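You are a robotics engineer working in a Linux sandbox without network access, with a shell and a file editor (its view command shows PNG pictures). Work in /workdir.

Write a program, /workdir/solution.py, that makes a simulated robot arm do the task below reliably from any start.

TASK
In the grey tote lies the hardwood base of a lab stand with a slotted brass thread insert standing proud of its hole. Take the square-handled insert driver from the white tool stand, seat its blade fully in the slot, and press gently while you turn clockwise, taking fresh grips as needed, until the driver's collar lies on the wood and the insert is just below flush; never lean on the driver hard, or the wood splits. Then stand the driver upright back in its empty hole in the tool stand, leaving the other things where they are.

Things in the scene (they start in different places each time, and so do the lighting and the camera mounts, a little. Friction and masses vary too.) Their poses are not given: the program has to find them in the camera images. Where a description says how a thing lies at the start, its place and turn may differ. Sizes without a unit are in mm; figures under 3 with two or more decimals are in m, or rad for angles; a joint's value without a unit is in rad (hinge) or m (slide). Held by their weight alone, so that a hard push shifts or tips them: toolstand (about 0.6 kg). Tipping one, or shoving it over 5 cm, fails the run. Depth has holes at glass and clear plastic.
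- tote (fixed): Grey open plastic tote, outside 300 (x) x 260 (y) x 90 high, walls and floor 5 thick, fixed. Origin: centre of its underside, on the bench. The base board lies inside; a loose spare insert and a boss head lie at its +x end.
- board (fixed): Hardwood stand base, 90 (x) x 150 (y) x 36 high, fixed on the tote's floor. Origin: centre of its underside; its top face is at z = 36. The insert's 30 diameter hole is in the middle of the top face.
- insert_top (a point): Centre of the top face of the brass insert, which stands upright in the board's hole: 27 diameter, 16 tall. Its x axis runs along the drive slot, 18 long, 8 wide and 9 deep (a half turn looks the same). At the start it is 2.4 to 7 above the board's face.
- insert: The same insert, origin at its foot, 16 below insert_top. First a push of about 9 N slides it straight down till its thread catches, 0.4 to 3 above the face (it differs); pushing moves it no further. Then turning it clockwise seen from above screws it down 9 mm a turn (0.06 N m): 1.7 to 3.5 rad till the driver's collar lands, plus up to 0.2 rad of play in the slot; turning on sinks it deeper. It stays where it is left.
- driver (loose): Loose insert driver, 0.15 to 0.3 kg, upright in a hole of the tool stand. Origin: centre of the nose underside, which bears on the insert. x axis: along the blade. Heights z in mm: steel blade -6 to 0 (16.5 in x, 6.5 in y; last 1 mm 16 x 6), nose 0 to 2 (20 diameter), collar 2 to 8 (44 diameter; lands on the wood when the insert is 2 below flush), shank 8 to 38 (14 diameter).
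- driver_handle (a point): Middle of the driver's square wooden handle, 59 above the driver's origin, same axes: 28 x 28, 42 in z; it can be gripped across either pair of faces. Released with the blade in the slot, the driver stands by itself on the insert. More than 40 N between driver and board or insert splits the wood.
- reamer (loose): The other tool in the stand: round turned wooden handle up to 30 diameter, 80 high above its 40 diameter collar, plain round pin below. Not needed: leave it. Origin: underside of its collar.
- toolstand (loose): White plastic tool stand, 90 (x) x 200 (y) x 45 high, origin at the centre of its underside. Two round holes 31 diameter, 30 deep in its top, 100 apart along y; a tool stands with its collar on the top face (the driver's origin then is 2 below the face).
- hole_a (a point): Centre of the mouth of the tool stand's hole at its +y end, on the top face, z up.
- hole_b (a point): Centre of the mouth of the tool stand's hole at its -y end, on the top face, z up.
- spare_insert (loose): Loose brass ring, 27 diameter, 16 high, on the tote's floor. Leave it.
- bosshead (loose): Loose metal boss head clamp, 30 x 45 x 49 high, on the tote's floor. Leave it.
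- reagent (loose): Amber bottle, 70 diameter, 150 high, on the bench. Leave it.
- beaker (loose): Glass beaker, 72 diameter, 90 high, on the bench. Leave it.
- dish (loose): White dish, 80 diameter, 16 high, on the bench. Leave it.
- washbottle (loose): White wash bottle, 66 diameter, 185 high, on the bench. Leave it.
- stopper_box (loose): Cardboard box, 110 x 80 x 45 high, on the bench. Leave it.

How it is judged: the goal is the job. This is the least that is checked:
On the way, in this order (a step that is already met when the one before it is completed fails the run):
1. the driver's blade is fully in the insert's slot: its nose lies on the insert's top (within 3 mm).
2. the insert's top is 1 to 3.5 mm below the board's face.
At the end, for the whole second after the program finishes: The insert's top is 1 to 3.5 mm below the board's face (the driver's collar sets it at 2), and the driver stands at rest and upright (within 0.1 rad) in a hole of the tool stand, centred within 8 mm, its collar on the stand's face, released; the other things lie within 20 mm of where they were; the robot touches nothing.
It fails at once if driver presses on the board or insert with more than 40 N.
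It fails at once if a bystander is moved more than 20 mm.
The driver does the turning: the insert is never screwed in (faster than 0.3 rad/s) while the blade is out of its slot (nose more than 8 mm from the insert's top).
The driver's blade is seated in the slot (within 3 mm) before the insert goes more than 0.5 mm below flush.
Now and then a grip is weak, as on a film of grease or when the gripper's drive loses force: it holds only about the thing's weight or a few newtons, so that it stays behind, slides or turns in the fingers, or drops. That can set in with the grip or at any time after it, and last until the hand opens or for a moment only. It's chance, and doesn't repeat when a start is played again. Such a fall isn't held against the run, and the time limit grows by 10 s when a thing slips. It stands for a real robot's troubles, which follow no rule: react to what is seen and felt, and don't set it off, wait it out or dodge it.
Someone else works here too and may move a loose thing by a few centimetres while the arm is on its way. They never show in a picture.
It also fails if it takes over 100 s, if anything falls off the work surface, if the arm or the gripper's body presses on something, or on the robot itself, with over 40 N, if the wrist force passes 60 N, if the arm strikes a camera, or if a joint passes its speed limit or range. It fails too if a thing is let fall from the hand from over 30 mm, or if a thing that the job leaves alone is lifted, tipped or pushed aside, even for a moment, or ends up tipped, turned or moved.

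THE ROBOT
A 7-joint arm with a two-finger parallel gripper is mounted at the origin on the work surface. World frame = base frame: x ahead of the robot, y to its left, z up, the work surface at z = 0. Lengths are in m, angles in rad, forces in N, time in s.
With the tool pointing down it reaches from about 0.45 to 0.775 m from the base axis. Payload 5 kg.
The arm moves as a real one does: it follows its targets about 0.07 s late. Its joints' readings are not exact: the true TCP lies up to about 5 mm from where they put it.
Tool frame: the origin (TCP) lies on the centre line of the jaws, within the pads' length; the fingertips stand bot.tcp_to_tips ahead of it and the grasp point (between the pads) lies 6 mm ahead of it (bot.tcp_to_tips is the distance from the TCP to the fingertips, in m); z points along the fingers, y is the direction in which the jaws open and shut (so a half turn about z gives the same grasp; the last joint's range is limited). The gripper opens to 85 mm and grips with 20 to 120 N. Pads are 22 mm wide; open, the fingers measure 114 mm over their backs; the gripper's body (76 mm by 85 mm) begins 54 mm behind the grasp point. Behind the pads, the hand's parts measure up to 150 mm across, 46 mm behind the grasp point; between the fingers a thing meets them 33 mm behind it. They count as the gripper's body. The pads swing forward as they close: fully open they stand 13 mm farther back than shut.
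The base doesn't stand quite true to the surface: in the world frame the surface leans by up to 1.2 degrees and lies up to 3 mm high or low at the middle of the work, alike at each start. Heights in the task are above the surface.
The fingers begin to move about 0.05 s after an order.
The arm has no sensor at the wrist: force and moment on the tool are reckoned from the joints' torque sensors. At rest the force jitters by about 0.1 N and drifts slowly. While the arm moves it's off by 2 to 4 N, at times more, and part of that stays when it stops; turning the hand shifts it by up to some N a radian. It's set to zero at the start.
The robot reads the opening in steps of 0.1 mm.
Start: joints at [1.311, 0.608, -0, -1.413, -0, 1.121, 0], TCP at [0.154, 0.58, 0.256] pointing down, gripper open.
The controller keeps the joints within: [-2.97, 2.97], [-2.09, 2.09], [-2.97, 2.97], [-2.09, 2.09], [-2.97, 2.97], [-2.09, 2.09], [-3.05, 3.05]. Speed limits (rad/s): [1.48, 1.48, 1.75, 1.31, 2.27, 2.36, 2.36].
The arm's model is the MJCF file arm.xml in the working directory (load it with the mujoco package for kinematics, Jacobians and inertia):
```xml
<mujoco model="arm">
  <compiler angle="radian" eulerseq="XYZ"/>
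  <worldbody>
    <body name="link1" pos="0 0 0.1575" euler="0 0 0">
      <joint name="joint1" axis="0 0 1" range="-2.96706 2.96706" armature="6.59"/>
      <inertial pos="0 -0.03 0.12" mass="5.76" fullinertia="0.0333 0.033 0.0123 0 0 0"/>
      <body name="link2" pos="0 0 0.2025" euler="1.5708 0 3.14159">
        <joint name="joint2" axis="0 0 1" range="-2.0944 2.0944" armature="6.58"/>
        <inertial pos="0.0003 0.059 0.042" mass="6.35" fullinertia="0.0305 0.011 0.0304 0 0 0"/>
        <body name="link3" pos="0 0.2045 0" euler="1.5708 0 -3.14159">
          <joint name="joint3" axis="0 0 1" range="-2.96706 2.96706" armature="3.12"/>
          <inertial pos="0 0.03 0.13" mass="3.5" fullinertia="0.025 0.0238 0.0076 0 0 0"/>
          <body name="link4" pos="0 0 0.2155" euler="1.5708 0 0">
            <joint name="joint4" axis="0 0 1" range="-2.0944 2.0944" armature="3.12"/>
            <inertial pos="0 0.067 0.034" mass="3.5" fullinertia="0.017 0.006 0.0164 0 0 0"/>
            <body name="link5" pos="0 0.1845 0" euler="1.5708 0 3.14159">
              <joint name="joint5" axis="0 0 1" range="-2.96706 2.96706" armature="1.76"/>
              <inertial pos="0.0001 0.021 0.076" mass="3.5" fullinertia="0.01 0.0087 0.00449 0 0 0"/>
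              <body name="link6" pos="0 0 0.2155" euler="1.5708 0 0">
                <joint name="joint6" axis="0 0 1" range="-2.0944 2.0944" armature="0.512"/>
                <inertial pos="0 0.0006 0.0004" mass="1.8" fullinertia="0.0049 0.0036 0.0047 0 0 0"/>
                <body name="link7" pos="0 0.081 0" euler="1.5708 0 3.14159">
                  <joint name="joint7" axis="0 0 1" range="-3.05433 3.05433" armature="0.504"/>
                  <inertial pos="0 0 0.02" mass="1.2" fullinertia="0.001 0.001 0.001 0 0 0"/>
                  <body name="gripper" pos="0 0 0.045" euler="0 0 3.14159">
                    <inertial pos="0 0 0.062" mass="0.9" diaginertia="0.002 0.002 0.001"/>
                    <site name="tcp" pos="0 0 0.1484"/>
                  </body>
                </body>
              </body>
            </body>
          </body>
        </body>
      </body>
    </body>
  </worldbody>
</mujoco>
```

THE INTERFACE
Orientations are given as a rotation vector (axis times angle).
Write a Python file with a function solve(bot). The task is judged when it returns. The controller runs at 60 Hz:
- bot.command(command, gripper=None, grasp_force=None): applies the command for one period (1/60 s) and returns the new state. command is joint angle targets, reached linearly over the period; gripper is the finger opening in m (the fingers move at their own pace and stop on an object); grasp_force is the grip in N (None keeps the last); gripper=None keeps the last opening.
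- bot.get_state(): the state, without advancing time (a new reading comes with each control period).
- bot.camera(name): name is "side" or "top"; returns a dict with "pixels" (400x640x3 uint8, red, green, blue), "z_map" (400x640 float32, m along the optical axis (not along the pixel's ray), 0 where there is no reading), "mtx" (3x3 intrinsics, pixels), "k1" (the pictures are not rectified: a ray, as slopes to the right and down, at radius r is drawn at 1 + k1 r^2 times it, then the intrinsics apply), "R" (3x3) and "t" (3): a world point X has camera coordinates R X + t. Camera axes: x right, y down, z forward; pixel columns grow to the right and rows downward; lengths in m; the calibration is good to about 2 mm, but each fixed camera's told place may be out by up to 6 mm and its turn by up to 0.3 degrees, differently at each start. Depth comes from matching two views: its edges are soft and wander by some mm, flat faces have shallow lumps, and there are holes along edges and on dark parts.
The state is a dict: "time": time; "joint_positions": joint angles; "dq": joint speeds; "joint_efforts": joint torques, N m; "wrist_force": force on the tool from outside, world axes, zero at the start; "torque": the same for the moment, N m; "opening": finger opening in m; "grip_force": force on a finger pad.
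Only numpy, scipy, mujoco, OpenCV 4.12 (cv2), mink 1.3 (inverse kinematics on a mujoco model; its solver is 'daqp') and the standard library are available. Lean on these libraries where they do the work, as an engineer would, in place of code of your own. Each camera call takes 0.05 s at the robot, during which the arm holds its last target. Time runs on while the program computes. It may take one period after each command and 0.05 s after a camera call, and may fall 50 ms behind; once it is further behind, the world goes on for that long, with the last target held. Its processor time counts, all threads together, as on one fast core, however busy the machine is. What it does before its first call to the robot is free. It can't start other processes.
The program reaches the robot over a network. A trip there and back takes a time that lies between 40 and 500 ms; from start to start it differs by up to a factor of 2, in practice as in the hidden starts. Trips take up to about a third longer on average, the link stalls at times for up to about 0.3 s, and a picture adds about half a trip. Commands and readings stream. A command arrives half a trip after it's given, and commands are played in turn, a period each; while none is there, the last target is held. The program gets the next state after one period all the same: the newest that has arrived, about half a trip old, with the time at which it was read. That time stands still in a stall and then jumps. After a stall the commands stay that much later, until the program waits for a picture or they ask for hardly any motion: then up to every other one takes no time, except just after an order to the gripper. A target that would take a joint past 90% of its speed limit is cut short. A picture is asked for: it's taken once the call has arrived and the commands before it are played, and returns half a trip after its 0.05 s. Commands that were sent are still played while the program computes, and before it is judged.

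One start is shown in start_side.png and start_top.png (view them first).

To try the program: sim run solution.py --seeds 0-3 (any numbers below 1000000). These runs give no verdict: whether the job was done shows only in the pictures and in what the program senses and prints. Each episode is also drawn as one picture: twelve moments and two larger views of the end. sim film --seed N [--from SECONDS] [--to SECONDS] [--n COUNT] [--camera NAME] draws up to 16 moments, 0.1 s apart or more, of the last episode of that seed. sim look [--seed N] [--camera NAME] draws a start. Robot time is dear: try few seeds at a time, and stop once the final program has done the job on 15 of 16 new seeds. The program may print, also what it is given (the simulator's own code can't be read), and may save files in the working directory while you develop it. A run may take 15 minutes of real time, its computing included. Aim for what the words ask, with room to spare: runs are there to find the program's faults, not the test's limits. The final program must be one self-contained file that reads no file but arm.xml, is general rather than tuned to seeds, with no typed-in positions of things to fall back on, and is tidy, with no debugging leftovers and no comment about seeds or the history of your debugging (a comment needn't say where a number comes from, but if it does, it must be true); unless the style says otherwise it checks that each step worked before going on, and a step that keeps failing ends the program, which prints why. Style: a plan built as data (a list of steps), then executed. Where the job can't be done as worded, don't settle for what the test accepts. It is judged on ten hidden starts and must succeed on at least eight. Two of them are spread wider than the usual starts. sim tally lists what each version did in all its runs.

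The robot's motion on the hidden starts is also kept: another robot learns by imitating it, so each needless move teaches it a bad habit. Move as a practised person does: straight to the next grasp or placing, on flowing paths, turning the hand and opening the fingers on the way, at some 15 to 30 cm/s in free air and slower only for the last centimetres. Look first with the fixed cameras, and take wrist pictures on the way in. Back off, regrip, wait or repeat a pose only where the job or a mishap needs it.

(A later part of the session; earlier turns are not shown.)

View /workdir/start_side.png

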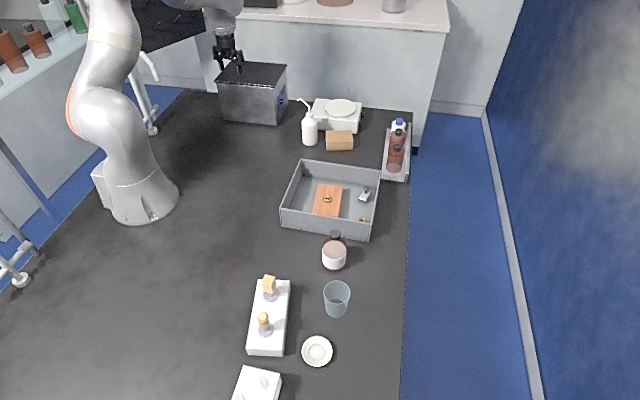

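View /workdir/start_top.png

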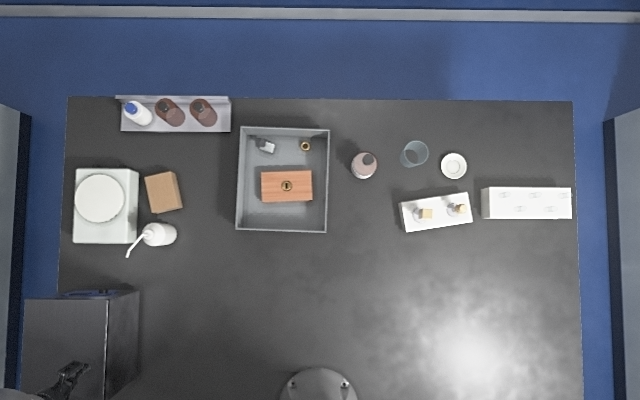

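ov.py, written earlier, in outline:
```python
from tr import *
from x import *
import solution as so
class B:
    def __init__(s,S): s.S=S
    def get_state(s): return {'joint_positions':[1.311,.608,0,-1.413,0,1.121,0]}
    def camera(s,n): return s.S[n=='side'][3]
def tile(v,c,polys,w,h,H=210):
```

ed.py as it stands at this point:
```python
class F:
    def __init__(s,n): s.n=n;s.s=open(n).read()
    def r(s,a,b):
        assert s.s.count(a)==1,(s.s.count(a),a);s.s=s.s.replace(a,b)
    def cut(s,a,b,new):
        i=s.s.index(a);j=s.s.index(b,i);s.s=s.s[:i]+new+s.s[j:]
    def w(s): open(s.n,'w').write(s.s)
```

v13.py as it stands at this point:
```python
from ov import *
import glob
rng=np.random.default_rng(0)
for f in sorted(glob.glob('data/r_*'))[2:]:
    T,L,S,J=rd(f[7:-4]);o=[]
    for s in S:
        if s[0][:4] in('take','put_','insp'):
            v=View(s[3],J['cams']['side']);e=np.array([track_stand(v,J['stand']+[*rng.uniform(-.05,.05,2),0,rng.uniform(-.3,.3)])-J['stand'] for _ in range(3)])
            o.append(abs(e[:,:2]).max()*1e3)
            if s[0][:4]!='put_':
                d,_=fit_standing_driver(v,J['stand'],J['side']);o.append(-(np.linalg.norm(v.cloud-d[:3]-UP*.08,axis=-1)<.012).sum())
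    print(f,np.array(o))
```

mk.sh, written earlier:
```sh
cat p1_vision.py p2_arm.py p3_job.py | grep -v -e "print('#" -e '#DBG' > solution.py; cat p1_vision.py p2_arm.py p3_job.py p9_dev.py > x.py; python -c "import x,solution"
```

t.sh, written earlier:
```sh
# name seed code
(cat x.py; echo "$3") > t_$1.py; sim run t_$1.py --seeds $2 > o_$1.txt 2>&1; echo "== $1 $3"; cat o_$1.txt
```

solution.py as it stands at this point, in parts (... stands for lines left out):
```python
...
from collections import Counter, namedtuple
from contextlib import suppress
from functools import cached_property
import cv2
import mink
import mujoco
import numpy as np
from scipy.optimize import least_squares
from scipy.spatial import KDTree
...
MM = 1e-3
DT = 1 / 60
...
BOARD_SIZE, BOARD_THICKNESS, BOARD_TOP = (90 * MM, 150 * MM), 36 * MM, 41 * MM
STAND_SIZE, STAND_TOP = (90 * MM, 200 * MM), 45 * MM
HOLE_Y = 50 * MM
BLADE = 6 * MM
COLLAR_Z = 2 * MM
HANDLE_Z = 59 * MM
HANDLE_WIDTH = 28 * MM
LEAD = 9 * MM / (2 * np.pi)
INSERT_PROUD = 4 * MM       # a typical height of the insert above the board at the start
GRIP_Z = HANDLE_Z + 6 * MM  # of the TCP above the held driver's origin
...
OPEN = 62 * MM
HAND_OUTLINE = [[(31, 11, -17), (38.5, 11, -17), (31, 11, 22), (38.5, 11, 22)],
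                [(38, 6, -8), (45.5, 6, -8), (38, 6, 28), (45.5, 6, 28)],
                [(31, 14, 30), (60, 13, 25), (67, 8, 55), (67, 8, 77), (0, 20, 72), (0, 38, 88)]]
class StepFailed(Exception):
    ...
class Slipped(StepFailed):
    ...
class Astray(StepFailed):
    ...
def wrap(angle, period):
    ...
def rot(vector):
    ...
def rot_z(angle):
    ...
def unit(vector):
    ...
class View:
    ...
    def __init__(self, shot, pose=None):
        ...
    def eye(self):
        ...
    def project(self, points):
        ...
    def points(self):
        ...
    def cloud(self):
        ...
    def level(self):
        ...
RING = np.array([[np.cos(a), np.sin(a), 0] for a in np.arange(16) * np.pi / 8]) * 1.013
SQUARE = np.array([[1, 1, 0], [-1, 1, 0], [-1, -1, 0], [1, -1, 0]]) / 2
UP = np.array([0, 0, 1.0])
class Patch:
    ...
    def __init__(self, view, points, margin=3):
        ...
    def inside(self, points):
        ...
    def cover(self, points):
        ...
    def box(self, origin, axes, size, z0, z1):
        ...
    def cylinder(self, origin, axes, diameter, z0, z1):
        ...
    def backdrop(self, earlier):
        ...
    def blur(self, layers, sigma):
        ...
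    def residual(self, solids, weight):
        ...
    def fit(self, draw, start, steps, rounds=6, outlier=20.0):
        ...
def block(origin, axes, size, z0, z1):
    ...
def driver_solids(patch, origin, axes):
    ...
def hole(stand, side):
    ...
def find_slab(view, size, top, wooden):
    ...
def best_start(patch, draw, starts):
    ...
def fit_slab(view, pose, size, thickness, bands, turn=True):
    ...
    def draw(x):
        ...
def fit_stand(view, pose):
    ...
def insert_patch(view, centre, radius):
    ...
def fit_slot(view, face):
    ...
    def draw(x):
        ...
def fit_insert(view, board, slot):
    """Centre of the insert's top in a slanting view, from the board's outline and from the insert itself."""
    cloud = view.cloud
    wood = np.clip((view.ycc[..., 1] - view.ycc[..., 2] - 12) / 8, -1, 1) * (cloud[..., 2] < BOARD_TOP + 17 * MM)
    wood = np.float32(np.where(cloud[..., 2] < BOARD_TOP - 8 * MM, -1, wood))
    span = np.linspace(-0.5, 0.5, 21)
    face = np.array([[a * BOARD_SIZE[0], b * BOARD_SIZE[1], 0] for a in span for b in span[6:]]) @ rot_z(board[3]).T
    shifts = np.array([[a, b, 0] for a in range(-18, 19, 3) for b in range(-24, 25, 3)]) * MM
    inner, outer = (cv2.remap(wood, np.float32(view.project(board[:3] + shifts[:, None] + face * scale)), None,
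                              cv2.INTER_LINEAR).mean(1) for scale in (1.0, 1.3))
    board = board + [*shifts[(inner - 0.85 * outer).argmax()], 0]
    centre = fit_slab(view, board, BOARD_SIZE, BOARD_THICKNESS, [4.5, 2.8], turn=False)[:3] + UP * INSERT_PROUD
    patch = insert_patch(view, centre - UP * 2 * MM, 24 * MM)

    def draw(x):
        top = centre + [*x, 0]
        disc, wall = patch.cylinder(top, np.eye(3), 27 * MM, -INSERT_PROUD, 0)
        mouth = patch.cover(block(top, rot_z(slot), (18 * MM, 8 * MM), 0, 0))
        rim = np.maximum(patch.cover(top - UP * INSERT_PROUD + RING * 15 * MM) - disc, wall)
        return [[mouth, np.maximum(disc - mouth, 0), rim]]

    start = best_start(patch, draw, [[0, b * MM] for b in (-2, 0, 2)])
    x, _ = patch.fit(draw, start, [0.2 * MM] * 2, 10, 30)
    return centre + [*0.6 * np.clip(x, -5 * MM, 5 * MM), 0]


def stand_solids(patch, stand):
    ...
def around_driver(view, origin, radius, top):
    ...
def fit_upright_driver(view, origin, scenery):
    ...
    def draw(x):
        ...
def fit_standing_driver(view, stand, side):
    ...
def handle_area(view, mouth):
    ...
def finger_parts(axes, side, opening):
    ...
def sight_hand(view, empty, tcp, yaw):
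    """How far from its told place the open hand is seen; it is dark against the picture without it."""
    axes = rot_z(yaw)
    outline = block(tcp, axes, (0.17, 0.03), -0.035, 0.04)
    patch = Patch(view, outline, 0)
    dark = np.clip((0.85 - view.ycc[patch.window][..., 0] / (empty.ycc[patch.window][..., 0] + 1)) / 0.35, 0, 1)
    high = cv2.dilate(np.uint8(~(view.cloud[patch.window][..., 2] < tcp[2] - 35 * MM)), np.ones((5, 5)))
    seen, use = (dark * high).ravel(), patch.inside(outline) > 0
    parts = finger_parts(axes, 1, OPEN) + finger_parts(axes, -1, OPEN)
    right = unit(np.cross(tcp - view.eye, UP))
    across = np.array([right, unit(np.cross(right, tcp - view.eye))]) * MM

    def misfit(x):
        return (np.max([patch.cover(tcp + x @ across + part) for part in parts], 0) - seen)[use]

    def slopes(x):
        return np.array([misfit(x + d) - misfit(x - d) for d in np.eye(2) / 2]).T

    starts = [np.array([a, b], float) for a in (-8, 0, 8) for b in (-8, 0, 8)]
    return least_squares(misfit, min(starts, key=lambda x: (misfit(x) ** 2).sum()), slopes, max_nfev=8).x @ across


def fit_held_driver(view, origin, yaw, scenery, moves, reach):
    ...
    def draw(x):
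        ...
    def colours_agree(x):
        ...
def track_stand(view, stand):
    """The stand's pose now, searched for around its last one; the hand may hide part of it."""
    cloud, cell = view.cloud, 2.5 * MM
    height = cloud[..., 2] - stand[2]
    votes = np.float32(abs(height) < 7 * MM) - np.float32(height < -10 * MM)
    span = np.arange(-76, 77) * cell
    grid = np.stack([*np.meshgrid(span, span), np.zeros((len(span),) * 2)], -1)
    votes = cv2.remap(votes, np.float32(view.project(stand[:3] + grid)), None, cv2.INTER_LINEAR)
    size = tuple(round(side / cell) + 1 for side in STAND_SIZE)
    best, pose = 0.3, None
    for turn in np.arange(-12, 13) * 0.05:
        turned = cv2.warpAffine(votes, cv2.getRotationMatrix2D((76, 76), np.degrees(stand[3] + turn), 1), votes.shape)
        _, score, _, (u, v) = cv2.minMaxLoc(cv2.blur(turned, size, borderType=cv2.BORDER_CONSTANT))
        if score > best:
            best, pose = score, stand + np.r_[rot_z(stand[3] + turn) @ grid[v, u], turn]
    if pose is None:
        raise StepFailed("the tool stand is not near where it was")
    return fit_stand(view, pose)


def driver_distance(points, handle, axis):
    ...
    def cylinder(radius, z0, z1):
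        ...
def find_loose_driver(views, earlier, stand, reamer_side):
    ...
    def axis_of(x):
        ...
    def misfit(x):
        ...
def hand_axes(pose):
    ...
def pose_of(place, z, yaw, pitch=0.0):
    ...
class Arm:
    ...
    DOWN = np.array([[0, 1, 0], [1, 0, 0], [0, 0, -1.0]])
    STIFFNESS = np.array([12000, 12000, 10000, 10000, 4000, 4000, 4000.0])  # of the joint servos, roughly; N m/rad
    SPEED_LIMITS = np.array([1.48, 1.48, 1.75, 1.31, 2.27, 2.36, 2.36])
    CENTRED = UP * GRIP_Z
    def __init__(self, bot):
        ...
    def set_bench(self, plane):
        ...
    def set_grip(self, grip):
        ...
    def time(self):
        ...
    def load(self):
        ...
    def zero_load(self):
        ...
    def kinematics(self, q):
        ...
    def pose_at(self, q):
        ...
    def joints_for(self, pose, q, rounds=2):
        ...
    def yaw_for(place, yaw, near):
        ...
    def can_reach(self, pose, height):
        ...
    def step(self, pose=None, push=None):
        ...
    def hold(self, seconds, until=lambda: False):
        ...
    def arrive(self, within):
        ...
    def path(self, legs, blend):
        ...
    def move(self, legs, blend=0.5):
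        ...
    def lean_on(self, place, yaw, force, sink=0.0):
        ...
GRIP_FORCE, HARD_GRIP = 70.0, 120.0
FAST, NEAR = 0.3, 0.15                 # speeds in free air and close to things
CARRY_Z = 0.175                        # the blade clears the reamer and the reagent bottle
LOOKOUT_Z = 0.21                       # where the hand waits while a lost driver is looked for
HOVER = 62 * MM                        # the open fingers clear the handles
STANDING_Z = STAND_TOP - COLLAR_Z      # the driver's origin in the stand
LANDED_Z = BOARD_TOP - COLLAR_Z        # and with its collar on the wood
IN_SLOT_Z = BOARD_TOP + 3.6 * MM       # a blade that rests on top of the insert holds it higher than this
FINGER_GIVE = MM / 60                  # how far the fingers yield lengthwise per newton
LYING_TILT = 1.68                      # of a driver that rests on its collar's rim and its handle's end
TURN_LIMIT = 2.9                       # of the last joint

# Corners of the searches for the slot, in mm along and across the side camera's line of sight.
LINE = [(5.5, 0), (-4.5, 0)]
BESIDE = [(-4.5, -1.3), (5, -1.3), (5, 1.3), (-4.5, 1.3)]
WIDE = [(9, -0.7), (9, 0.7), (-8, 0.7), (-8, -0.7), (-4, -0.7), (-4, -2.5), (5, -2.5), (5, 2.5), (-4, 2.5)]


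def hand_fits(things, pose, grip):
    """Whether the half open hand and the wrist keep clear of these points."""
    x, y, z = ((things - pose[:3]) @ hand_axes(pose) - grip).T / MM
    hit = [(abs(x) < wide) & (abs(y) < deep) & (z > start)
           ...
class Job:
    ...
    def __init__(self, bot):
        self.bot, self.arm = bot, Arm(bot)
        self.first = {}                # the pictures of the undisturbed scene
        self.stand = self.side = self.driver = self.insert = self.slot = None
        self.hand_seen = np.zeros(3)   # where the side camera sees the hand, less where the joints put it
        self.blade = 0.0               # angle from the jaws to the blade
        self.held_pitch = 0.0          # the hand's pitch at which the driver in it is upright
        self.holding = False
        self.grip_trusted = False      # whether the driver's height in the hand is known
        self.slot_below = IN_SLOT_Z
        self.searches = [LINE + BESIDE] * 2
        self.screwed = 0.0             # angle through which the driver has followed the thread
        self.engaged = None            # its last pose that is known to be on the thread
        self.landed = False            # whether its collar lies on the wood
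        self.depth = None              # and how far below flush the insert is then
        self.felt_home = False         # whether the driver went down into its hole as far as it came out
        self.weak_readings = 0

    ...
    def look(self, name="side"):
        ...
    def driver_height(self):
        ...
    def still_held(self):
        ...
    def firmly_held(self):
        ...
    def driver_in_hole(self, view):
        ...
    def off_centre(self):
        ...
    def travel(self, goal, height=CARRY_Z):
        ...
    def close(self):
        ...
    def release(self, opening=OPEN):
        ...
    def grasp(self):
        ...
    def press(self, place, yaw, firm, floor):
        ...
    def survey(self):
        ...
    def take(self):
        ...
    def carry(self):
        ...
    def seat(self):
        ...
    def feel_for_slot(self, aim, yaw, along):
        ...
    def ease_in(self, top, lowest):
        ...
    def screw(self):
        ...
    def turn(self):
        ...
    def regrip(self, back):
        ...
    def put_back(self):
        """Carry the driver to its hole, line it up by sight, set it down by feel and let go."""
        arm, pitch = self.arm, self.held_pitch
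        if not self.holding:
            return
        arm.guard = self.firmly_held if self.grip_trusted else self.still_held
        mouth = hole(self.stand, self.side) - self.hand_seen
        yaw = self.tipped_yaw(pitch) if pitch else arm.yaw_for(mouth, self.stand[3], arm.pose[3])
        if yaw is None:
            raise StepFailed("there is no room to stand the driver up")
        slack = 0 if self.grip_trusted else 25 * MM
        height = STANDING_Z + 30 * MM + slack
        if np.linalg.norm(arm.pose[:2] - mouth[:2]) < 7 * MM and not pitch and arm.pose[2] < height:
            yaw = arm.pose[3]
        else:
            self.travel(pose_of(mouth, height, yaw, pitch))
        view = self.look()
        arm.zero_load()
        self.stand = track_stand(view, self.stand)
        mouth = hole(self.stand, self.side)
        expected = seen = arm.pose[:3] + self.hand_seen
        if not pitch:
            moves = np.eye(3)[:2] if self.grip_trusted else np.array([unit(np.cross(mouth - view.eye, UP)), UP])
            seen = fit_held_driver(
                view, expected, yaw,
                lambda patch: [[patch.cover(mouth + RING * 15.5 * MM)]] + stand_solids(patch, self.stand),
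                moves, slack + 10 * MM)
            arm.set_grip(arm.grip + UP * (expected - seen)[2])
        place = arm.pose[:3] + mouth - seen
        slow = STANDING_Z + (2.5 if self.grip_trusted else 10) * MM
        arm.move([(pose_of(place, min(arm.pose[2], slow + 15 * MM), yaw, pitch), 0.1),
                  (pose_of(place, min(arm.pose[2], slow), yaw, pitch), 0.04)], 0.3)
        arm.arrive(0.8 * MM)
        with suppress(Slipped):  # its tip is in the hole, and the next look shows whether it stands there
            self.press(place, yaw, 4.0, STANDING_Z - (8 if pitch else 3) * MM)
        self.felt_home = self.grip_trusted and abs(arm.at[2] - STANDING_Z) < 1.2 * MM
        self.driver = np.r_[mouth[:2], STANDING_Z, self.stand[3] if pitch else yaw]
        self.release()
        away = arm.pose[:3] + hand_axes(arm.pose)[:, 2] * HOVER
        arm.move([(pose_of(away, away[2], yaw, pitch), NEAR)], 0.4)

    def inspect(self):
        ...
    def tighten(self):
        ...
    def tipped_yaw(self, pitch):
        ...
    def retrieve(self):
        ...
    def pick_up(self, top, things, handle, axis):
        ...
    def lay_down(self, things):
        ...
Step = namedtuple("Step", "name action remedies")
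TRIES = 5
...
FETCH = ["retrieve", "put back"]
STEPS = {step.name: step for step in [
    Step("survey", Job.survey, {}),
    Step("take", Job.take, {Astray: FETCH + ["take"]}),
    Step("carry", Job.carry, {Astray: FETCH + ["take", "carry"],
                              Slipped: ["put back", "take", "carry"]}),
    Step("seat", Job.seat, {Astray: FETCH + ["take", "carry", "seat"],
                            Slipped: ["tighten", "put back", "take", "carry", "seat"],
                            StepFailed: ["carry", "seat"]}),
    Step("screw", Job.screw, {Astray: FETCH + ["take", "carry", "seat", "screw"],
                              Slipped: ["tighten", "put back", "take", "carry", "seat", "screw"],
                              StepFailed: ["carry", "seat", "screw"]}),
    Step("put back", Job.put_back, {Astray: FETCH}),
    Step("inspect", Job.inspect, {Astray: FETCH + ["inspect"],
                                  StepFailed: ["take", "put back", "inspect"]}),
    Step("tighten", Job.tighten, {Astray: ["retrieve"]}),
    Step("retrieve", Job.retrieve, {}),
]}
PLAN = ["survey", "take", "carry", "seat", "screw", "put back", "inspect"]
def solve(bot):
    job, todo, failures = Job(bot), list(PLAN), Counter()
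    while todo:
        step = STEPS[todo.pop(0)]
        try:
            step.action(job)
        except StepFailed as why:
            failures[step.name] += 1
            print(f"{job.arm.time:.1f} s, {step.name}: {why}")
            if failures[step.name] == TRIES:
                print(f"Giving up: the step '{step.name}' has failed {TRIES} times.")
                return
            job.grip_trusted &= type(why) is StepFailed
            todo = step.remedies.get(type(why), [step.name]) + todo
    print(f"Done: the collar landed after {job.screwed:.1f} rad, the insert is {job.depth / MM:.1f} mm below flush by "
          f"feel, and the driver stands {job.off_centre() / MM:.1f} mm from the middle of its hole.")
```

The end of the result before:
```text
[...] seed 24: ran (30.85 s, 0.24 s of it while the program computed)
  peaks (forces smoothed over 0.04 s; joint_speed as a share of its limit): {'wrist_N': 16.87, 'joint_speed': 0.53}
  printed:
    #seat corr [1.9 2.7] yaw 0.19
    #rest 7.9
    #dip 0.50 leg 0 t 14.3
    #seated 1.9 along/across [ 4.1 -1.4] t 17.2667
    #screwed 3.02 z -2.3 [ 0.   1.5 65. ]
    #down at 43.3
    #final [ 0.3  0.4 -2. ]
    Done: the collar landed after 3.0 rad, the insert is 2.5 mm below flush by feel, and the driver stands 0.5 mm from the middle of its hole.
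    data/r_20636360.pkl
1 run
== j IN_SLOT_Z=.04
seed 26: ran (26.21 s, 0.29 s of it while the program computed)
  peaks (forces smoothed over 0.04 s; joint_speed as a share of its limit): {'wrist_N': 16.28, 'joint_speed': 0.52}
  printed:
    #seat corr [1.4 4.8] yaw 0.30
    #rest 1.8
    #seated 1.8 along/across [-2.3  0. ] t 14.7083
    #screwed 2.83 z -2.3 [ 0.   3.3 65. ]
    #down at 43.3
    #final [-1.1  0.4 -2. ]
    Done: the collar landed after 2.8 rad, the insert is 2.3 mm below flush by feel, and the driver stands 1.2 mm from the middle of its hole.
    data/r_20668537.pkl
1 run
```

```bash
cd /workdir; grep -n -i -e "print" -e seed -e dbg solution.py; sim run solution.py --seeds 200-215 | grep -v -e printed: | sed 's/peaks (forces.*limit)//; s/Done: the collar landed after//; s/below flush by feel, and the driver stands/,/'
```

```text
1175:            print(f"{job.arm.time:.1f} s, {step.name}: {why}")
1177:                print(f"Giving up: the step '{step.name}' has failed {TRIES} times.")
1181:    print(f"Done: the collar landed after {job.screwed:.1f} rad, the insert is {job.depth / MM:.1f} mm below flush by "
seed 200: ran (25.1 s, 0.23 s of it while the program computed)
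  : {'wrist_N': 16.88, 'joint_speed': 0.49}
     3.3 rad, the insert is 2.4 mm , 1.2 mm from the middle of its hole.
seed 201: ran (26.36 s, 0.3 s of it while the program computed)
  : {'wrist_N': 16.53, 'joint_speed': 0.59}
     2.5 rad, the insert is 2.4 mm , 2.0 mm from the middle of its hole.
seed 202: ran (61.6 s, 0.22 s of it while the program computed)
  : {'wrist_N': 18.77, 'joint_speed': 0.56}
    23.9 s, seat: the blade does not find the slot
    38.9 s, seat: the blade does not find the slot
     3.3 rad, the insert is 2.4 mm , 1.7 mm from the middle of its hole.
seed 203: ran (23.92 s, 0.27 s of it while the program computed)
  : {'wrist_N': 14.72, 'joint_speed': 0.69}
     1.7 rad, the insert is 2.3 mm , 0.8 mm from the middle of its hole.
seed 204: ran (33.32 s, 0.38 s of it while the program computed)
  : {'wrist_N': 18.04, 'joint_speed': 0.6}
    7.4 s, carry: the grip has gone weak
     1.6 rad, the insert is 2.3 mm , 0.5 mm from the middle of its hole.
seed 205: ran (26.27 s, 0.23 s of it while the program computed)
  : {'wrist_N': 18.9, 'joint_speed': 0.55}
     3.3 rad, the insert is 2.4 mm , 0.9 mm from the middle of its hole.
seed 206: ran (24.64 s, 0.24 s of it while the program computed)
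  : {'wrist_N': 17.98, 'joint_speed': 0.55}
     2.5 rad, the insert is 2.3 mm , 0.1 mm from the middle of its hole.
seed 207: ran (26.69 s, 0.28 s of it while the program computed)
  : {'wrist_N': 16.57, 'joint_speed': 0.56}
     2.8 rad, the insert is 2.5 mm , 1.5 mm from the middle of its hole.
seed 208: ran (27.48 s, 0.28 s of it while the program computed)
  : {'wrist_N': 17.78, 'joint_speed': 0.53}
     3.1 rad, the insert is 2.5 mm , 0.7 mm from the middle of its hole.
seed 209: ran (25.51 s, 0.24 s of it while the program computed)
  : {'wrist_N': 17.28, 'joint_speed': 0.54}
     1.8 rad, the insert is 2.4 mm , 1.4 mm from the middle of its hole.
seed 210: ran (27.07 s, 0.23 s of it while the program computed)
  : {'wrist_N': 16.66, 'joint_speed': 0.53}
    23.4 s, put back: the tool stand is not near where it was
    23.9 s, put back: the tool stand is not near where it was
    24.5 s, put back: the tool stand is not near where it was
    25.0 s, put back: the tool stand is not near where it was
    25.6 s, put back: the tool stand is not near where it was
    Giving up: the step 'put back' has failed 5 times.
seed 211: ran (28.93 s, 0.23 s of it while the program computed)
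  : {'wrist_N': 19.94, 'joint_speed': 0.7}
     1.8 rad, the insert is 2.4 mm , 0.3 mm from the middle of its hole.
seed 212: ran (29.56 s, 0.26 s of it while the program computed)
  : {'wrist_N': 18.11, 'joint_speed': 0.54}
     2.9 rad, the insert is 2.5 mm , 0.7 mm from the middle of its hole.
seed 213: ran (24.58 s, 0.23 s of it while the program computed)
  : {'wrist_N': 17.15, 'joint_speed': 0.49}
     2.5 rad, the insert is 2.4 mm , 0.4 mm from the middle of its hole.
seed 214: ran (29.19 s, 0.3 s of it while the program computed)
  : {'wrist_N': 24.99, 'joint_speed': 0.56}
     2.4 rad, the insert is 2.5 mm , 5.7 mm from the middle of its hole.
seed 215: ran (23.4 s, 0.22 s of it while the program computed)
  : {'wrist_N': 17.65, 'joint_speed': 0.58}
     2.4 rad, the insert is 2.4 mm , 0.4 mm from the middle of its hole.
seed 200 drawn, picture: /workdir/pics/film_78_200.png
seed 201 drawn, picture: /workdir/pics/film_78_201.png
seed 202 drawn, picture: /workdir/pics/film_78_202.png
seed 203 drawn, picture: /workdir/pics/film_78_203.png
seed 204 drawn, picture: /workdir/pics/film_78_204.png
seed 205 drawn, picture: /workdir/pics/film_78_205.png
seed 206 drawn, picture: /workdir/pics/film_78_206.png
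seed 207 drawn, picture: /workdir/pics/film_78_207.png
seed 208 drawn, picture: /workdir/pics/film_78_208.png
seed 209 drawn, picture: /workdir/pics/film_78_209.png
seed 210 drawn, picture: /workdir/pics/film_78_210.png
seed 211 drawn, picture: /workdir/pics/film_78_211.png
seed 212 drawn, picture: /workdir/pics/film_78_212.png
seed 213 drawn, picture: /workdir/pics/film_78_213.png
seed 214 drawn, picture: /workdir/pics/film_78_214.png
seed 215 drawn, picture: /workdir/pics/film_78_215.png
16 run
```

```bash
cd /workdir; export OMP_NUM_THREADS=1 OPENBLAS_NUM_THREADS=1; wc -l p?_*.py; sim run x.py --seeds 202,210,214 | grep -v drawn| tee out.txt; python ov.py $(grep -oP 'r_\K\d+' out.txt); cat > v19.py <<'E'
from ov import *
A=[]
for n in sys.argv[1:]:
    T,L,S,J=rd(n);r=[]
    for s in [S[1],S[2],[s for s in S if s[0][:3]=='put'][0],S[-1]]:
        v=View(s[3],J['cams']['side']);st=J['stand'];r.append(tile(v,st[:3],[block(st[:3],rot_z(st[3]),STAND_SIZE,0,0)],111,131,393))
    A.append(np.hstack(r))
cv2.imwrite('a.png',np.vstack(A))
E
python v19.py $(grep -oP 'r_\K\d+' out.txt | tail -2)
```

View /workdir/b.png

View /workdir/a.png

```text
  485 p1_vision.py
  168 p2_arm.py
  543 p3_job.py
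   40 p9_dev.py
 1236 total
seed 202: ran (61.69 s, 0.28 s of it while the program computed)
  peaks (forces smoothed over 0.04 s; joint_speed as a share of its limit): {'wrist_N': 18.49, 'joint_speed': 0.56}
  printed:
    #ins [-1.5  0.5]
    #take moved [  0.   -0.1   0.  -68. ] hand [-2.   3.4  0. ]
    #seat corr [-0.9 -1.3] yaw 1.03
    #rest 8.4
    23.9 s, seat: the blade does not find the slot
    #seat corr [ 0.5 -1.2] yaw -0.54
    #rest 8.3
    38.9 s, seat: the blade does not find the slot
    #seat corr [-0.9 -1.3] yaw 1.03
    #rest 8.4
    #dip 0.51 leg 1 t 45.9
    #seated 2.4 along/across [ 8.7 -1. ] t 48.4417
    #screwed 3.33 z -2.3 [ 0.   2.1 65. ]
    #put moved [-0.2  1.   0.   0.7] corr [0.8 1.4 0. ]
    #down at 43.3
    #final [-0.8  1.6 -2. ]
    Done: the collar landed after 3.3 rad, the insert is 2.4 mm below flush by feel, and the driver stands 1.7 mm from the middle of its hole.
    data/r_20982266.pkl
seed 210: ran (36.39 s, 0.28 s of it while the program computed)
  peaks (forces smoothed over 0.04 s; joint_speed as a share of its limit): {'wrist_N': 17.31, 'joint_speed': 0.53}
  printed:
    #ins [-1.2 -2.5]
    #take moved [ 0.1 -0.1  0.  -9.4] hand [-6.3  1.3  0. ]
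    7.8 s, carry: the grip has gone weak
    #put moved [-0.4 -0.   0.   1.2] corr [-0.8 -0.4  0.5]
    #down at 40.0
    #take moved [  0.9   0.4   0.  -32.2] hand [-6.7  0.9  0. ]
    #seat corr [2.1 3.1] yaw 0.85
    #rest 2.9
    #seated 2.9 along/across [-0.  -0.1] t 24.1333
    #screwed 3.24 z -1.7 [ 0.  -2.3 65. ]
    32.7 s, put back: the tool stand is not near where it was
    33.3 s, put back: the tool stand is not near where it was
    33.8 s, put back: the tool stand is not near where it was
    34.3 s, put back: the tool stand is not near where it was
    34.9 s, put back: the tool stand is not near where it was
    Giving up: the step 'put back' has failed 5 times.
    data/r_20965482.pkl
seed 214: ran (27.68 s, 0.25 s of it while the program computed)
  peaks (forces smoothed over 0.04 s; joint_speed as a share of its limit): {'wrist_N': 25.44, 'joint_speed': 0.56}
  printed:
    #ins [-0.7 -0.4]
    #take moved [ 0.  -0.1  0.  -1.2] hand [-2.  15.9  0. ]
    #seat corr [1.1 7.3] yaw -0.25
    #rest 7.1
    #dip 0.30 leg 0 t 12.9
    #seated 1.5 along/across [-1.4 -0.5] t 15.8333
    #screwed 2.37 z -1.8 [  0. -11.  65.]
    #put moved [-0.7 -0.2  0.   5.5] corr [ -4.7 -11.6   0. ]
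    #down at 43.3
    #final [ 1.2 -1.5 -2. ]
    Done: the collar landed after 2.4 rad, the insert is 2.4 mm below flush by feel, and the driver stands 1.9 mm from the middle of its hole.
    data/r_20947616.pkl
3 run
#ins [-1.5  0.5]
#ins [-1.2 -2.5]
#ins [-0.7 -0.4]
```

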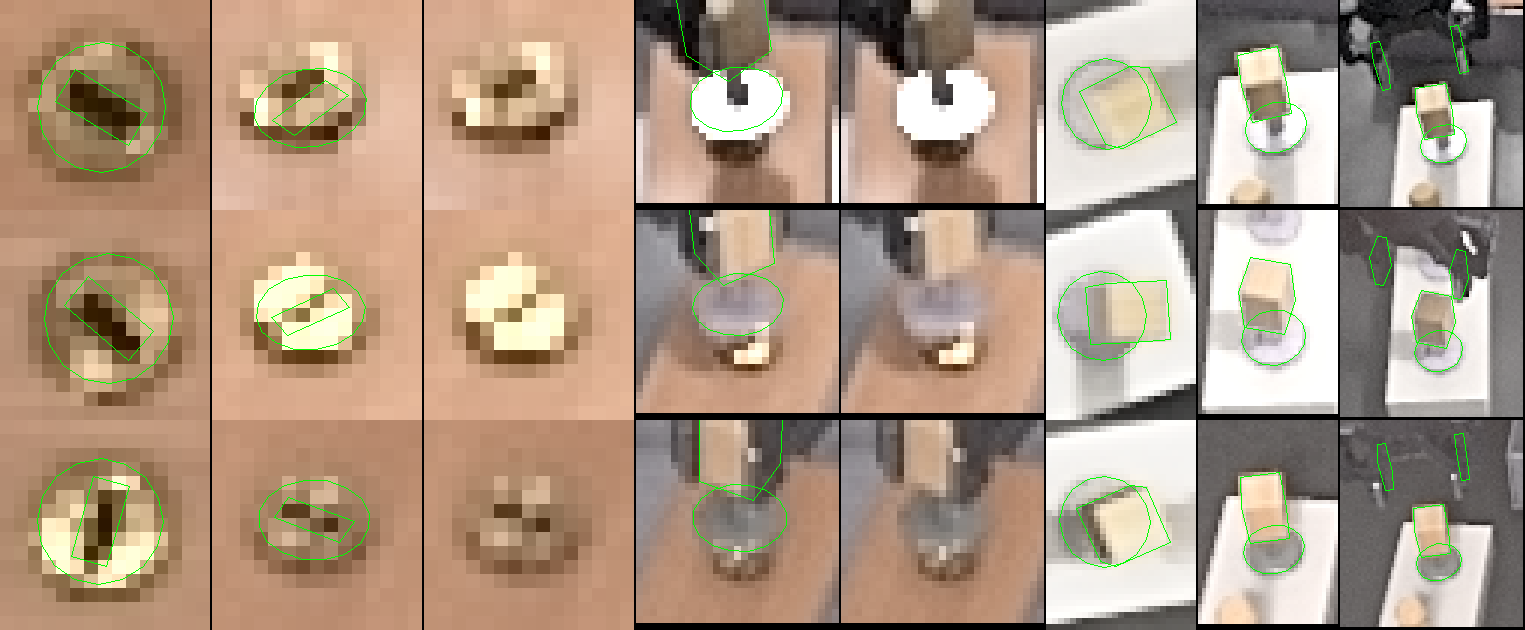

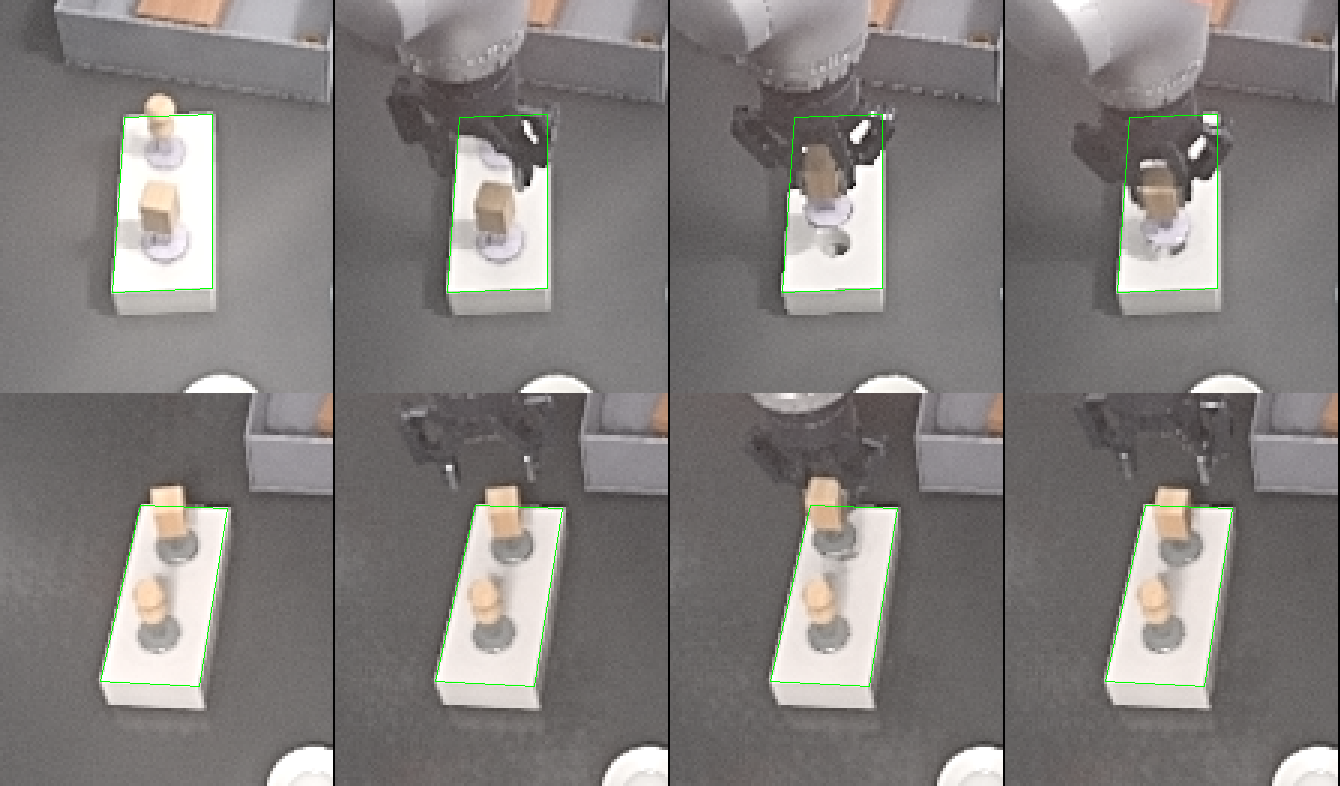

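```bash
cd /workdir; export OMP_NUM_THREADS=1 OPENBLAS_NUM_THREADS=1; cat > v20.py <<'E'
from ov import *
import glob,solution as so,inspect
def variant(fn,*reps):
    s=inspect.getsource(fn)
    for a,b in reps: assert a in s,a;s=s.replace(a,b)
    d=dict(vars(so));exec(s,d);return d[fn.__name__]
hd=variant(so.sight_hand,("(dark * high).ravel()","np.float32(~(view.cloud[patch.window][..., 2] < tcp[2] - 35 * MM)).ravel()"))
cf=variant(so.sight_hand,("    parts =","    return dark[~(view.cloud[patch.window][..., 2] < tcp[2] - 35 * MM)].mean()\n    parts ="))
ret=("return centre + [*0.6 * np.clip(x, -5 * MM, 5 * MM), 0]","return centre[:2],centre[:2]+x")
f1=variant(so.fit_insert,ret);f2=variant(so.fit_insert,ret,("(-2, 0, 2)","range(-6,9,2)"))
R={}
for f in sorted(glob.glob('data/r_*'))[::-1]:
    T,L,S,J=rd(f[7:-4]);key=round(float(S[0][3]['t'][0]),5)
    if key in R or not any(t.startswith('screw') for t in T) or f[7:-4] in('20668537','19092529'): continue
    j=so.Job(B(S));j.survey();top,side=j.first.values();V=lambda s:View(s[3],(side.R,side.t))
    b=fit_slab(top,find_slab(top,BOARD_SIZE,BOARD_TOP,True),BOARD_SIZE,.036,[4.5,2.8])
    s=[s for s in S if s[0].startswith('seat')][-1];o=fit_held_driver(V(s),s[2][:3]+J.get('hand_seen',0),s[2][3],lambda pa:[pa.backdrop(side)],np.eye(3)[:2],.015)
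    i=[k for k,t in enumerate(T) if t.startswith('seat')][-1];true=L[i,5:7]+(o-s[2][:3])[:2];al=unit(true-side.eye[:2])*1e3
    c,x1=f1(side,b,j.slot);_,x2=f2(side,b,j.slot);dz=L[[t.startswith('screw') for t in T]][-1,7]*1e3-39
    R[key]=[al@(true-p) for p in(c,x1,x2,j.insert[:2])]+[al@(L[i,5:7]+J.get('hand_seen',np.zeros(3))[:2]-b[:2]),al@(c-b[:2]),dz]
    a=(V(S[2]),side,S[2][2][:3]+UP*.065,S[2][2][3]);print(f[7:-4],np.array(R[key]),sight_hand(*a)[:2]*1e3,hd(*a)[:2]*1e3,'%.2f'%cf(*a))
R=np.array(list(R.values()));np.set_printoptions(precision=2);print(R.mean(0),R.std(0));print(np.corrcoef(R.T)[3])
E
python v20.py
```

```text
20982266 [ 9.3  8.3  8.3  8.7  3.9 -4.5 -0.3] [-2.   3.4] [0.5 1.2] 0.62
20965482 [-1.1  0.8  0.8 -0.   4.3  3.3  0.3] [-6.3  1.3] [-5.2 -2. ] 0.64
20947616 [-1.5 -1.3 -1.3 -1.3  4.6 -0.8  0.2] [-2.  15.9] [-3.6  0.6] 0.08
20636360 [ 2.4  1.8  1.8  2.   4.2 -0.1 -0.3] [-5.  2.] [-4.3 -0.7] 0.77
20599006 [ 1.6  0.9  0.9  1.2  6.6  1.1 -0.4] [-2.9  3.9] [-1.3  1.2] 0.65
20556857 [ 5.4  3.8  3.8  4.5  3.7 -1.  -1.4] [-0.8  3.1] [-0.6  0.3] 0.77
20552873 [-0.4 -0.2 -0.2 -0.3  5.3  2.7 -1.1] [-1.  4.] [-0.7  1.9] 0.80
20538294 [ 3.7  5.   5.   4.5  2.9 -1.3 -0.2] [-3.8  3.9] [-2.7  3. ] 0.76
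20535092 [ 0.9  3.   3.   2.2  0.9 -0.3 -1.2] [-4.4  1.8] [-6.7 -0.2] 0.56
20346047 [ 0.3 -0.7 -0.7 -0.3  4.5  0.8  0.8] [-1.4  1.3] [-2.5 -1.8] 0.68
19919046 [-0.6 -0.4 -0.4 -0.4  0.4 -1.3 -0. ] [-3.5  3. ] [-0.9  0.9] 0.61
19907938 [-3.2 -1.4 -1.4 -2.1  4.2  0.9  1.2] [-3.2  1.5] [-2.6 -1.9] 0.60
19900211 [-1.2 -1.6 -1.6 -1.5  4.7  1.7 -0.2] [-5.5 -0.9] [-5.8 -2.4] 0.72
19875000 [-0.3  0.8  0.8  0.3  5.3  2.4  0.5] [-9.8 -0.3] [-6.4 -3.3] 0.61
19863939 [-0.4  1.8  1.8  0.9  1.3  0.9  1.4] [-2.3 -1.6] [ 0.5 -2.8] 0.78
19675955 [ 4.6  3.1  3.1  3.7  6.6 -0.2 -0.9] [-9.8  1.6] [-1.5  1.6] 0.67
19627505 [-0.1  0.7  0.7  0.4  3.  -0.9  0.6] [-8.5  0.9] [-1.3 -0.1] 0.60
19590836 [-0.9  0.   0.  -0.3  2.7 -1.2 -0.8] [-4.7  0.5] [-4.2 -2.3] 0.74
19156015 [-2.1  0.3  0.3 -0.7  3.5  0.9  1.1] [-3.2  1.3] [-1.7 -1. ] 0.66
18901665 [-0.   0.3  0.3  0.2  4.   1.   0.6] [-1.   3.1] [-3.   0.6] 0.75
18900154 [ 0.1 -1.  -1.  -0.5  2.7  1.5  0.4] [-7.3  2.3] [-7.2  0.1] 0.43
17939338 [-1.  -1.8 -1.8 -1.5  6.8  0.8 -0.2] [-4.2  6.1] [-4.5 -0.3] 0.41
17903923 [-0.9 -0.4 -0.4 -0.6 -0.3 -0.1 -1.3] [-2.1  4.5] [-2.6  0.8] 0.38
17869950 [-3.6 -3.4 -3.4 -3.5  4.6  0.2  0.1] [-6.2  1.1] [-3.  -1.7] 0.69
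17868976 [-0.1  0.2  0.2  0.1  3.7  0.4  0.5] [-2.8  1.3] [-3.4 -1.2] 0.69
17192424 [ 0.6  1.   1.   0.9  1.7  2.1 -0.8] [1.9 5. ] [3.9 4.2] 0.77
17189381 [2.2 2.  2.  2.1 3.4 4.3 0.1] [-6.   1.4] [-7.7 -0.9] 0.71
16635656 [-1.3 -0.8 -0.8 -1.  -1.1 -2.5 -0.8] [-3.   4.2] [-2.2  1.9] 0.80
16635619 [-2.1 -0.7 -0.7 -1.2  1.   0.9  0.1] [-1.5  2.8] [-0.1  0.5] 0.72
[ 0.36  0.69  0.69  0.56  3.41  0.4  -0.06] [2.65 2.29 2.29 2.38 1.96 1.74 0.73]
[ 0.97  0.98  0.98  1.    0.06 -0.41 -0.31]
```

```bash
cd /workdir; export OMP_NUM_THREADS=1 OPENBLAS_NUM_THREADS=1; python - <<'E'
from ed import F
v=F('p1_vision.py')
v.cut("    high = cv2.dilate(np.uint8(~(view","    parts = finger_parts(axes, 1",'''    high = ~(view.cloud[patch.window][..., 2] < tcp[2] - 35 * MM)
    if (dark * high).sum() > 0.3 * high.sum():
        seen = (dark * cv2.dilate(np.uint8(high), np.ones((5, 5)))).ravel()
    else:
        seen = high.ravel()  # it does not stand out in this light, so the depth's rougher outline must do
    use = patch.inside(outline) > 0
''')
v.r("best, pose = 0.3, None","best, pose = 0.1, None")
v.r("        _, score, _, (u, v) = cv2.minMaxLoc(cv2.blur(turned, size, borderType=cv2.BORDER_CONSTANT))","        _, score, _, (u, v) = cv2.minMaxLoc(cv2.blur(turned, size, borderType=cv2.BORDER_CONSTANT), within)")
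v.r("    best, pose = 0.1","    within = np.uint8(np.linalg.norm(grid, axis=-1) < 90 * MM)\n    best, pose = 0.1")
v.w()
j=F('p3_job.py')
j.r("LINE = [(5.5, 0), (-4.5, 0)]","LINE = [(9, 0), (-5, 0)]")
j.r("WIDE = [(9, -0.7), (9, 0.7), (-8, 0.7), (-8, -0.7),","WIDE = [(10, -0.7), (10, 0.7), (-9, 0.7), (-9, -0.7),")
j.r("[LINE + BESIDE] * 2","[LINE + BESIDE, LINE, WIDE, BESIDE]  # made in turn, a quarter turn apart")
j.r("STANDING_Z + 30 * MM + slack","STANDING_Z + 38 * MM + slack")
j.w()
E
sh mk.sh; cat > v13.py <<'E'
from ov import *
import glob
rng=np.random.default_rng(0);E=[]
for f in sorted(glob.glob('data/r_*'))[2:]:
    T,L,S,J=rd(f[7:-4])
    for s in S:
        if s[0][:4] in('take','put_'):
            v=View(s[3],J['cams']['side']);e=[np.linalg.norm(hole(track_stand(v,J['stand']+[*rng.uniform(-.05,.05,2),0,rng.uniform(-.3,.3)]),J['side'])-hole(J['stand'],J['side']))*1e3 for _ in range(3)];E+=e
            if max(e)>1.5: print(f,s[0],np.array(e))
print(len(E),np.median(E),max(E))
E
python v13.py; sim run solution.py --seeds 202,210,214 | grep -v -e drawn -e printed:
```

```text
data/r_17185966.pkl take/look [2.5 2.7 2.7]
315 0.16889246274724903 2.7399115825562963
seed 202: ran (31.46 s, 0.21 s of it while the program computed)
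  peaks (forces smoothed over 0.04 s; joint_speed as a share of its limit): {'wrist_N': 18.45, 'joint_speed': 0.56}
    Done: the collar landed after 3.3 rad, the insert is 2.5 mm below flush by feel, and the driver stands 1.2 mm from the middle of its hole.
seed 210: ran (42.63 s, 0.34 s of it while the program computed)
  peaks (forces smoothed over 0.04 s; joint_speed as a share of its limit): {'wrist_N': 17.63, 'joint_speed': 0.53}
    7.9 s, carry: the grip has gone weak
    16.6 s, carry: the grip has gone weak
    Done: the collar landed after 3.2 rad, the insert is 2.4 mm below flush by feel, and the driver stands 1.7 mm from the middle of its hole.
seed 214: ran (26.47 s, 0.23 s of it while the program computed)
  peaks (forces smoothed over 0.04 s; joint_speed as a share of its limit): {'wrist_N': 18.07, 'joint_speed': 0.56}
    Done: the collar landed after 2.5 rad, the insert is 2.5 mm below flush by feel, and the driver stands 0.4 mm from the middle of its hole.
3 run
```

```bash
cd /workdir; sim run solution.py --seeds 300-315 | grep -v -e printed: | sed 's/peaks (forces.*limit)//; s/Done: the collar landed after//; s/below flush by feel, and the driver stands/,/'; sh t.sh k 24 "EV=[['drop','put_back',1.5]]"
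```

```text
seed 300: ran (28.47 s, 0.33 s of it while the program computed)
  : {'wrist_N': 15.07, 'joint_speed': 0.63}
     3.3 rad, the insert is 2.3 mm , 0.1 mm from the middle of its hole.
seed 301: ran (25.62 s, 0.29 s of it while the program computed)
  : {'wrist_N': 17.29, 'joint_speed': 0.48}
     2.9 rad, the insert is 2.4 mm , 0.6 mm from the middle of its hole.
seed 302: ran (28.82 s, 0.3 s of it while the program computed)
  : {'wrist_N': 16.66, 'joint_speed': 0.59}
     2.4 rad, the insert is 2.4 mm , 1.4 mm from the middle of its hole.
seed 303: ran (26.22 s, 0.26 s of it while the program computed)
  : {'wrist_N': 19.75, 'joint_speed': 0.57}
     2.5 rad, the insert is 2.2 mm , 0.9 mm from the middle of its hole.
seed 304: ran (27.82 s, 0.24 s of it while the program computed)
  : {'wrist_N': 18.77, 'joint_speed': 0.62}
     1.6 rad, the insert is 2.4 mm , 0.5 mm from the middle of its hole.
seed 305: ran (28.07 s, 0.27 s of it while the program computed)
  : {'wrist_N': 19.19, 'joint_speed': 0.57}
     3.0 rad, the insert is 2.4 mm , 0.7 mm from the middle of its hole.
seed 306: ran (45.21 s, 0.36 s of it while the program computed)
  : {'wrist_N': 16.7, 'joint_speed': 0.55}
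    11.0 s, seat: the grip has gone weak
     1.9 rad, the insert is 2.3 mm , 0.9 mm from the middle of its hole.
seed 307: ran (25.66 s, 0.24 s of it while the program computed)
  : {'wrist_N': 16.59, 'joint_speed': 0.5}
     2.2 rad, the insert is 2.5 mm , 1.4 mm from the middle of its hole.
seed 308: ran (27.07 s, 0.23 s of it while the program computed)
  : {'wrist_N': 16.13, 'joint_speed': 0.66}
     1.8 rad, the insert is 2.4 mm , 0.1 mm from the middle of its hole.
seed 309: ran (25.74 s, 0.3 s of it while the program computed)
  : {'wrist_N': 15.41, 'joint_speed': 0.58}
     2.6 rad, the insert is 2.5 mm , 0.6 mm from the middle of its hole.
seed 310: ran (25.79 s, 0.26 s of it while the program computed)
  : {'wrist_N': 15.39, 'joint_speed': 0.54}
     1.8 rad, the insert is 2.3 mm , 1.0 mm from the middle of its hole.
seed 311: ran (27.62 s, 0.23 s of it while the program computed)
  : {'wrist_N': 15.5, 'joint_speed': 0.63}
     2.0 rad, the insert is 2.4 mm , 0.5 mm from the middle of its hole.
seed 312: ran (30.66 s, 0.23 s of it while the program computed)
  : {'wrist_N': 17.07, 'joint_speed': 0.53}
     3.1 rad, the insert is 2.5 mm , 0.8 mm from the middle of its hole.
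seed 313: ran (26.78 s, 0.21 s of it while the program computed)
  : {'wrist_N': 16.35, 'joint_speed': 0.57}
     2.3 rad, the insert is 2.3 mm , 0.4 mm from the middle of its hole.
seed 314: ran (23.98 s, 0.26 s of it while the program computed)
  : {'wrist_N': 16.72, 'joint_speed': 0.56}
     2.1 rad, the insert is 2.3 mm , 0.3 mm from the middle of its hole.
seed 315: ran (28.02 s, 0.15 s of it while the program computed)
  : {'wrist_N': 17.77, 'joint_speed': 0.56}
     3.0 rad, the insert is 2.4 mm , 2.3 mm from the middle of its hole.
seed 300 drawn, picture: /workdir/pics/film_100_300.png
seed 301 drawn, picture: /workdir/pics/film_100_301.png
seed 302 drawn, picture: /workdir/pics/film_100_302.png
seed 303 drawn, picture: /workdir/pics/film_100_303.png
seed 304 drawn, picture: /workdir/pics/film_100_304.png
seed 305 drawn, picture: /workdir/pics/film_100_305.png
seed 306 drawn, picture: /workdir/pics/film_100_306.png
seed 307 drawn, picture: /workdir/pics/film_100_307.png
seed 308 drawn, picture: /workdir/pics/film_100_308.png
seed 309 drawn, picture: /workdir/pics/film_100_309.png
seed 310 drawn, picture: /workdir/pics/film_100_310.png
seed 311 drawn, picture: /workdir/pics/film_100_311.png
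seed 312 drawn, picture: /workdir/pics/film_100_312.png
seed 313 drawn, picture: /workdir/pics/film_100_313.png
seed 314 drawn, picture: /workdir/pics/film_100_314.png
seed 315 drawn, picture: /workdir/pics/film_100_315.png
16 run
== k EV=[['drop','put_back',1.5]]
seed 24: ran (66.15 s, 0.75 s of it while the program computed)
  peaks (forces smoothed over 0.04 s; joint_speed as a share of its limit): {'wrist_N': 19.04, 'joint_speed': 0.55}
  printed:
    #ins [-0.1  0.5]
    #take moved [ 0.  -0.1  0.  -2.8] hand [-5.  2.  0.]
    #seat corr [1.2 4. ] yaw 0.29
    #rest 1.9
    #seated 1.9 along/across [-0. -0.] t 14.4917
    #regrip 1.5707963267948966 21.675
    #screwed 4.35 z -4.2 [ 0.  -0.1 65. ]
    !! drop put_back/travel 26.7917 [526.8  -1.4 175. ]
    27.3 s, put back: the grip has gone weak
    27.6 s, put back: the driver has left the fingers
    #loose [587.7 -79.6  15.6] [ 81.8 -56.9  -8.5] 30.625
    #pick -2.178536847315994 0.3
    45.0 s, retrieve: the driver needs another grip to be stood up
    #loose [ 250.9 -388.9   18.4] [84.1 53.9 -5.3] 48.7
    #pick -1.000967329653474 -0.85
    #put moved [ 0.5  0.5  0.  -4.1] corr [0. 0. 0.]
    #down at 45.5
    #final [-2.1 -0.1 -2. ]
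    Done: the collar landed after 4.4 rad, the insert is 2.7 mm below flush by feel, and the driver stands 2.1 mm from the middle of its hole.
    data/r_21313080.pkl
seed 24 drawn, picture: /workdir/pics/film_101_24.png
1 run
```

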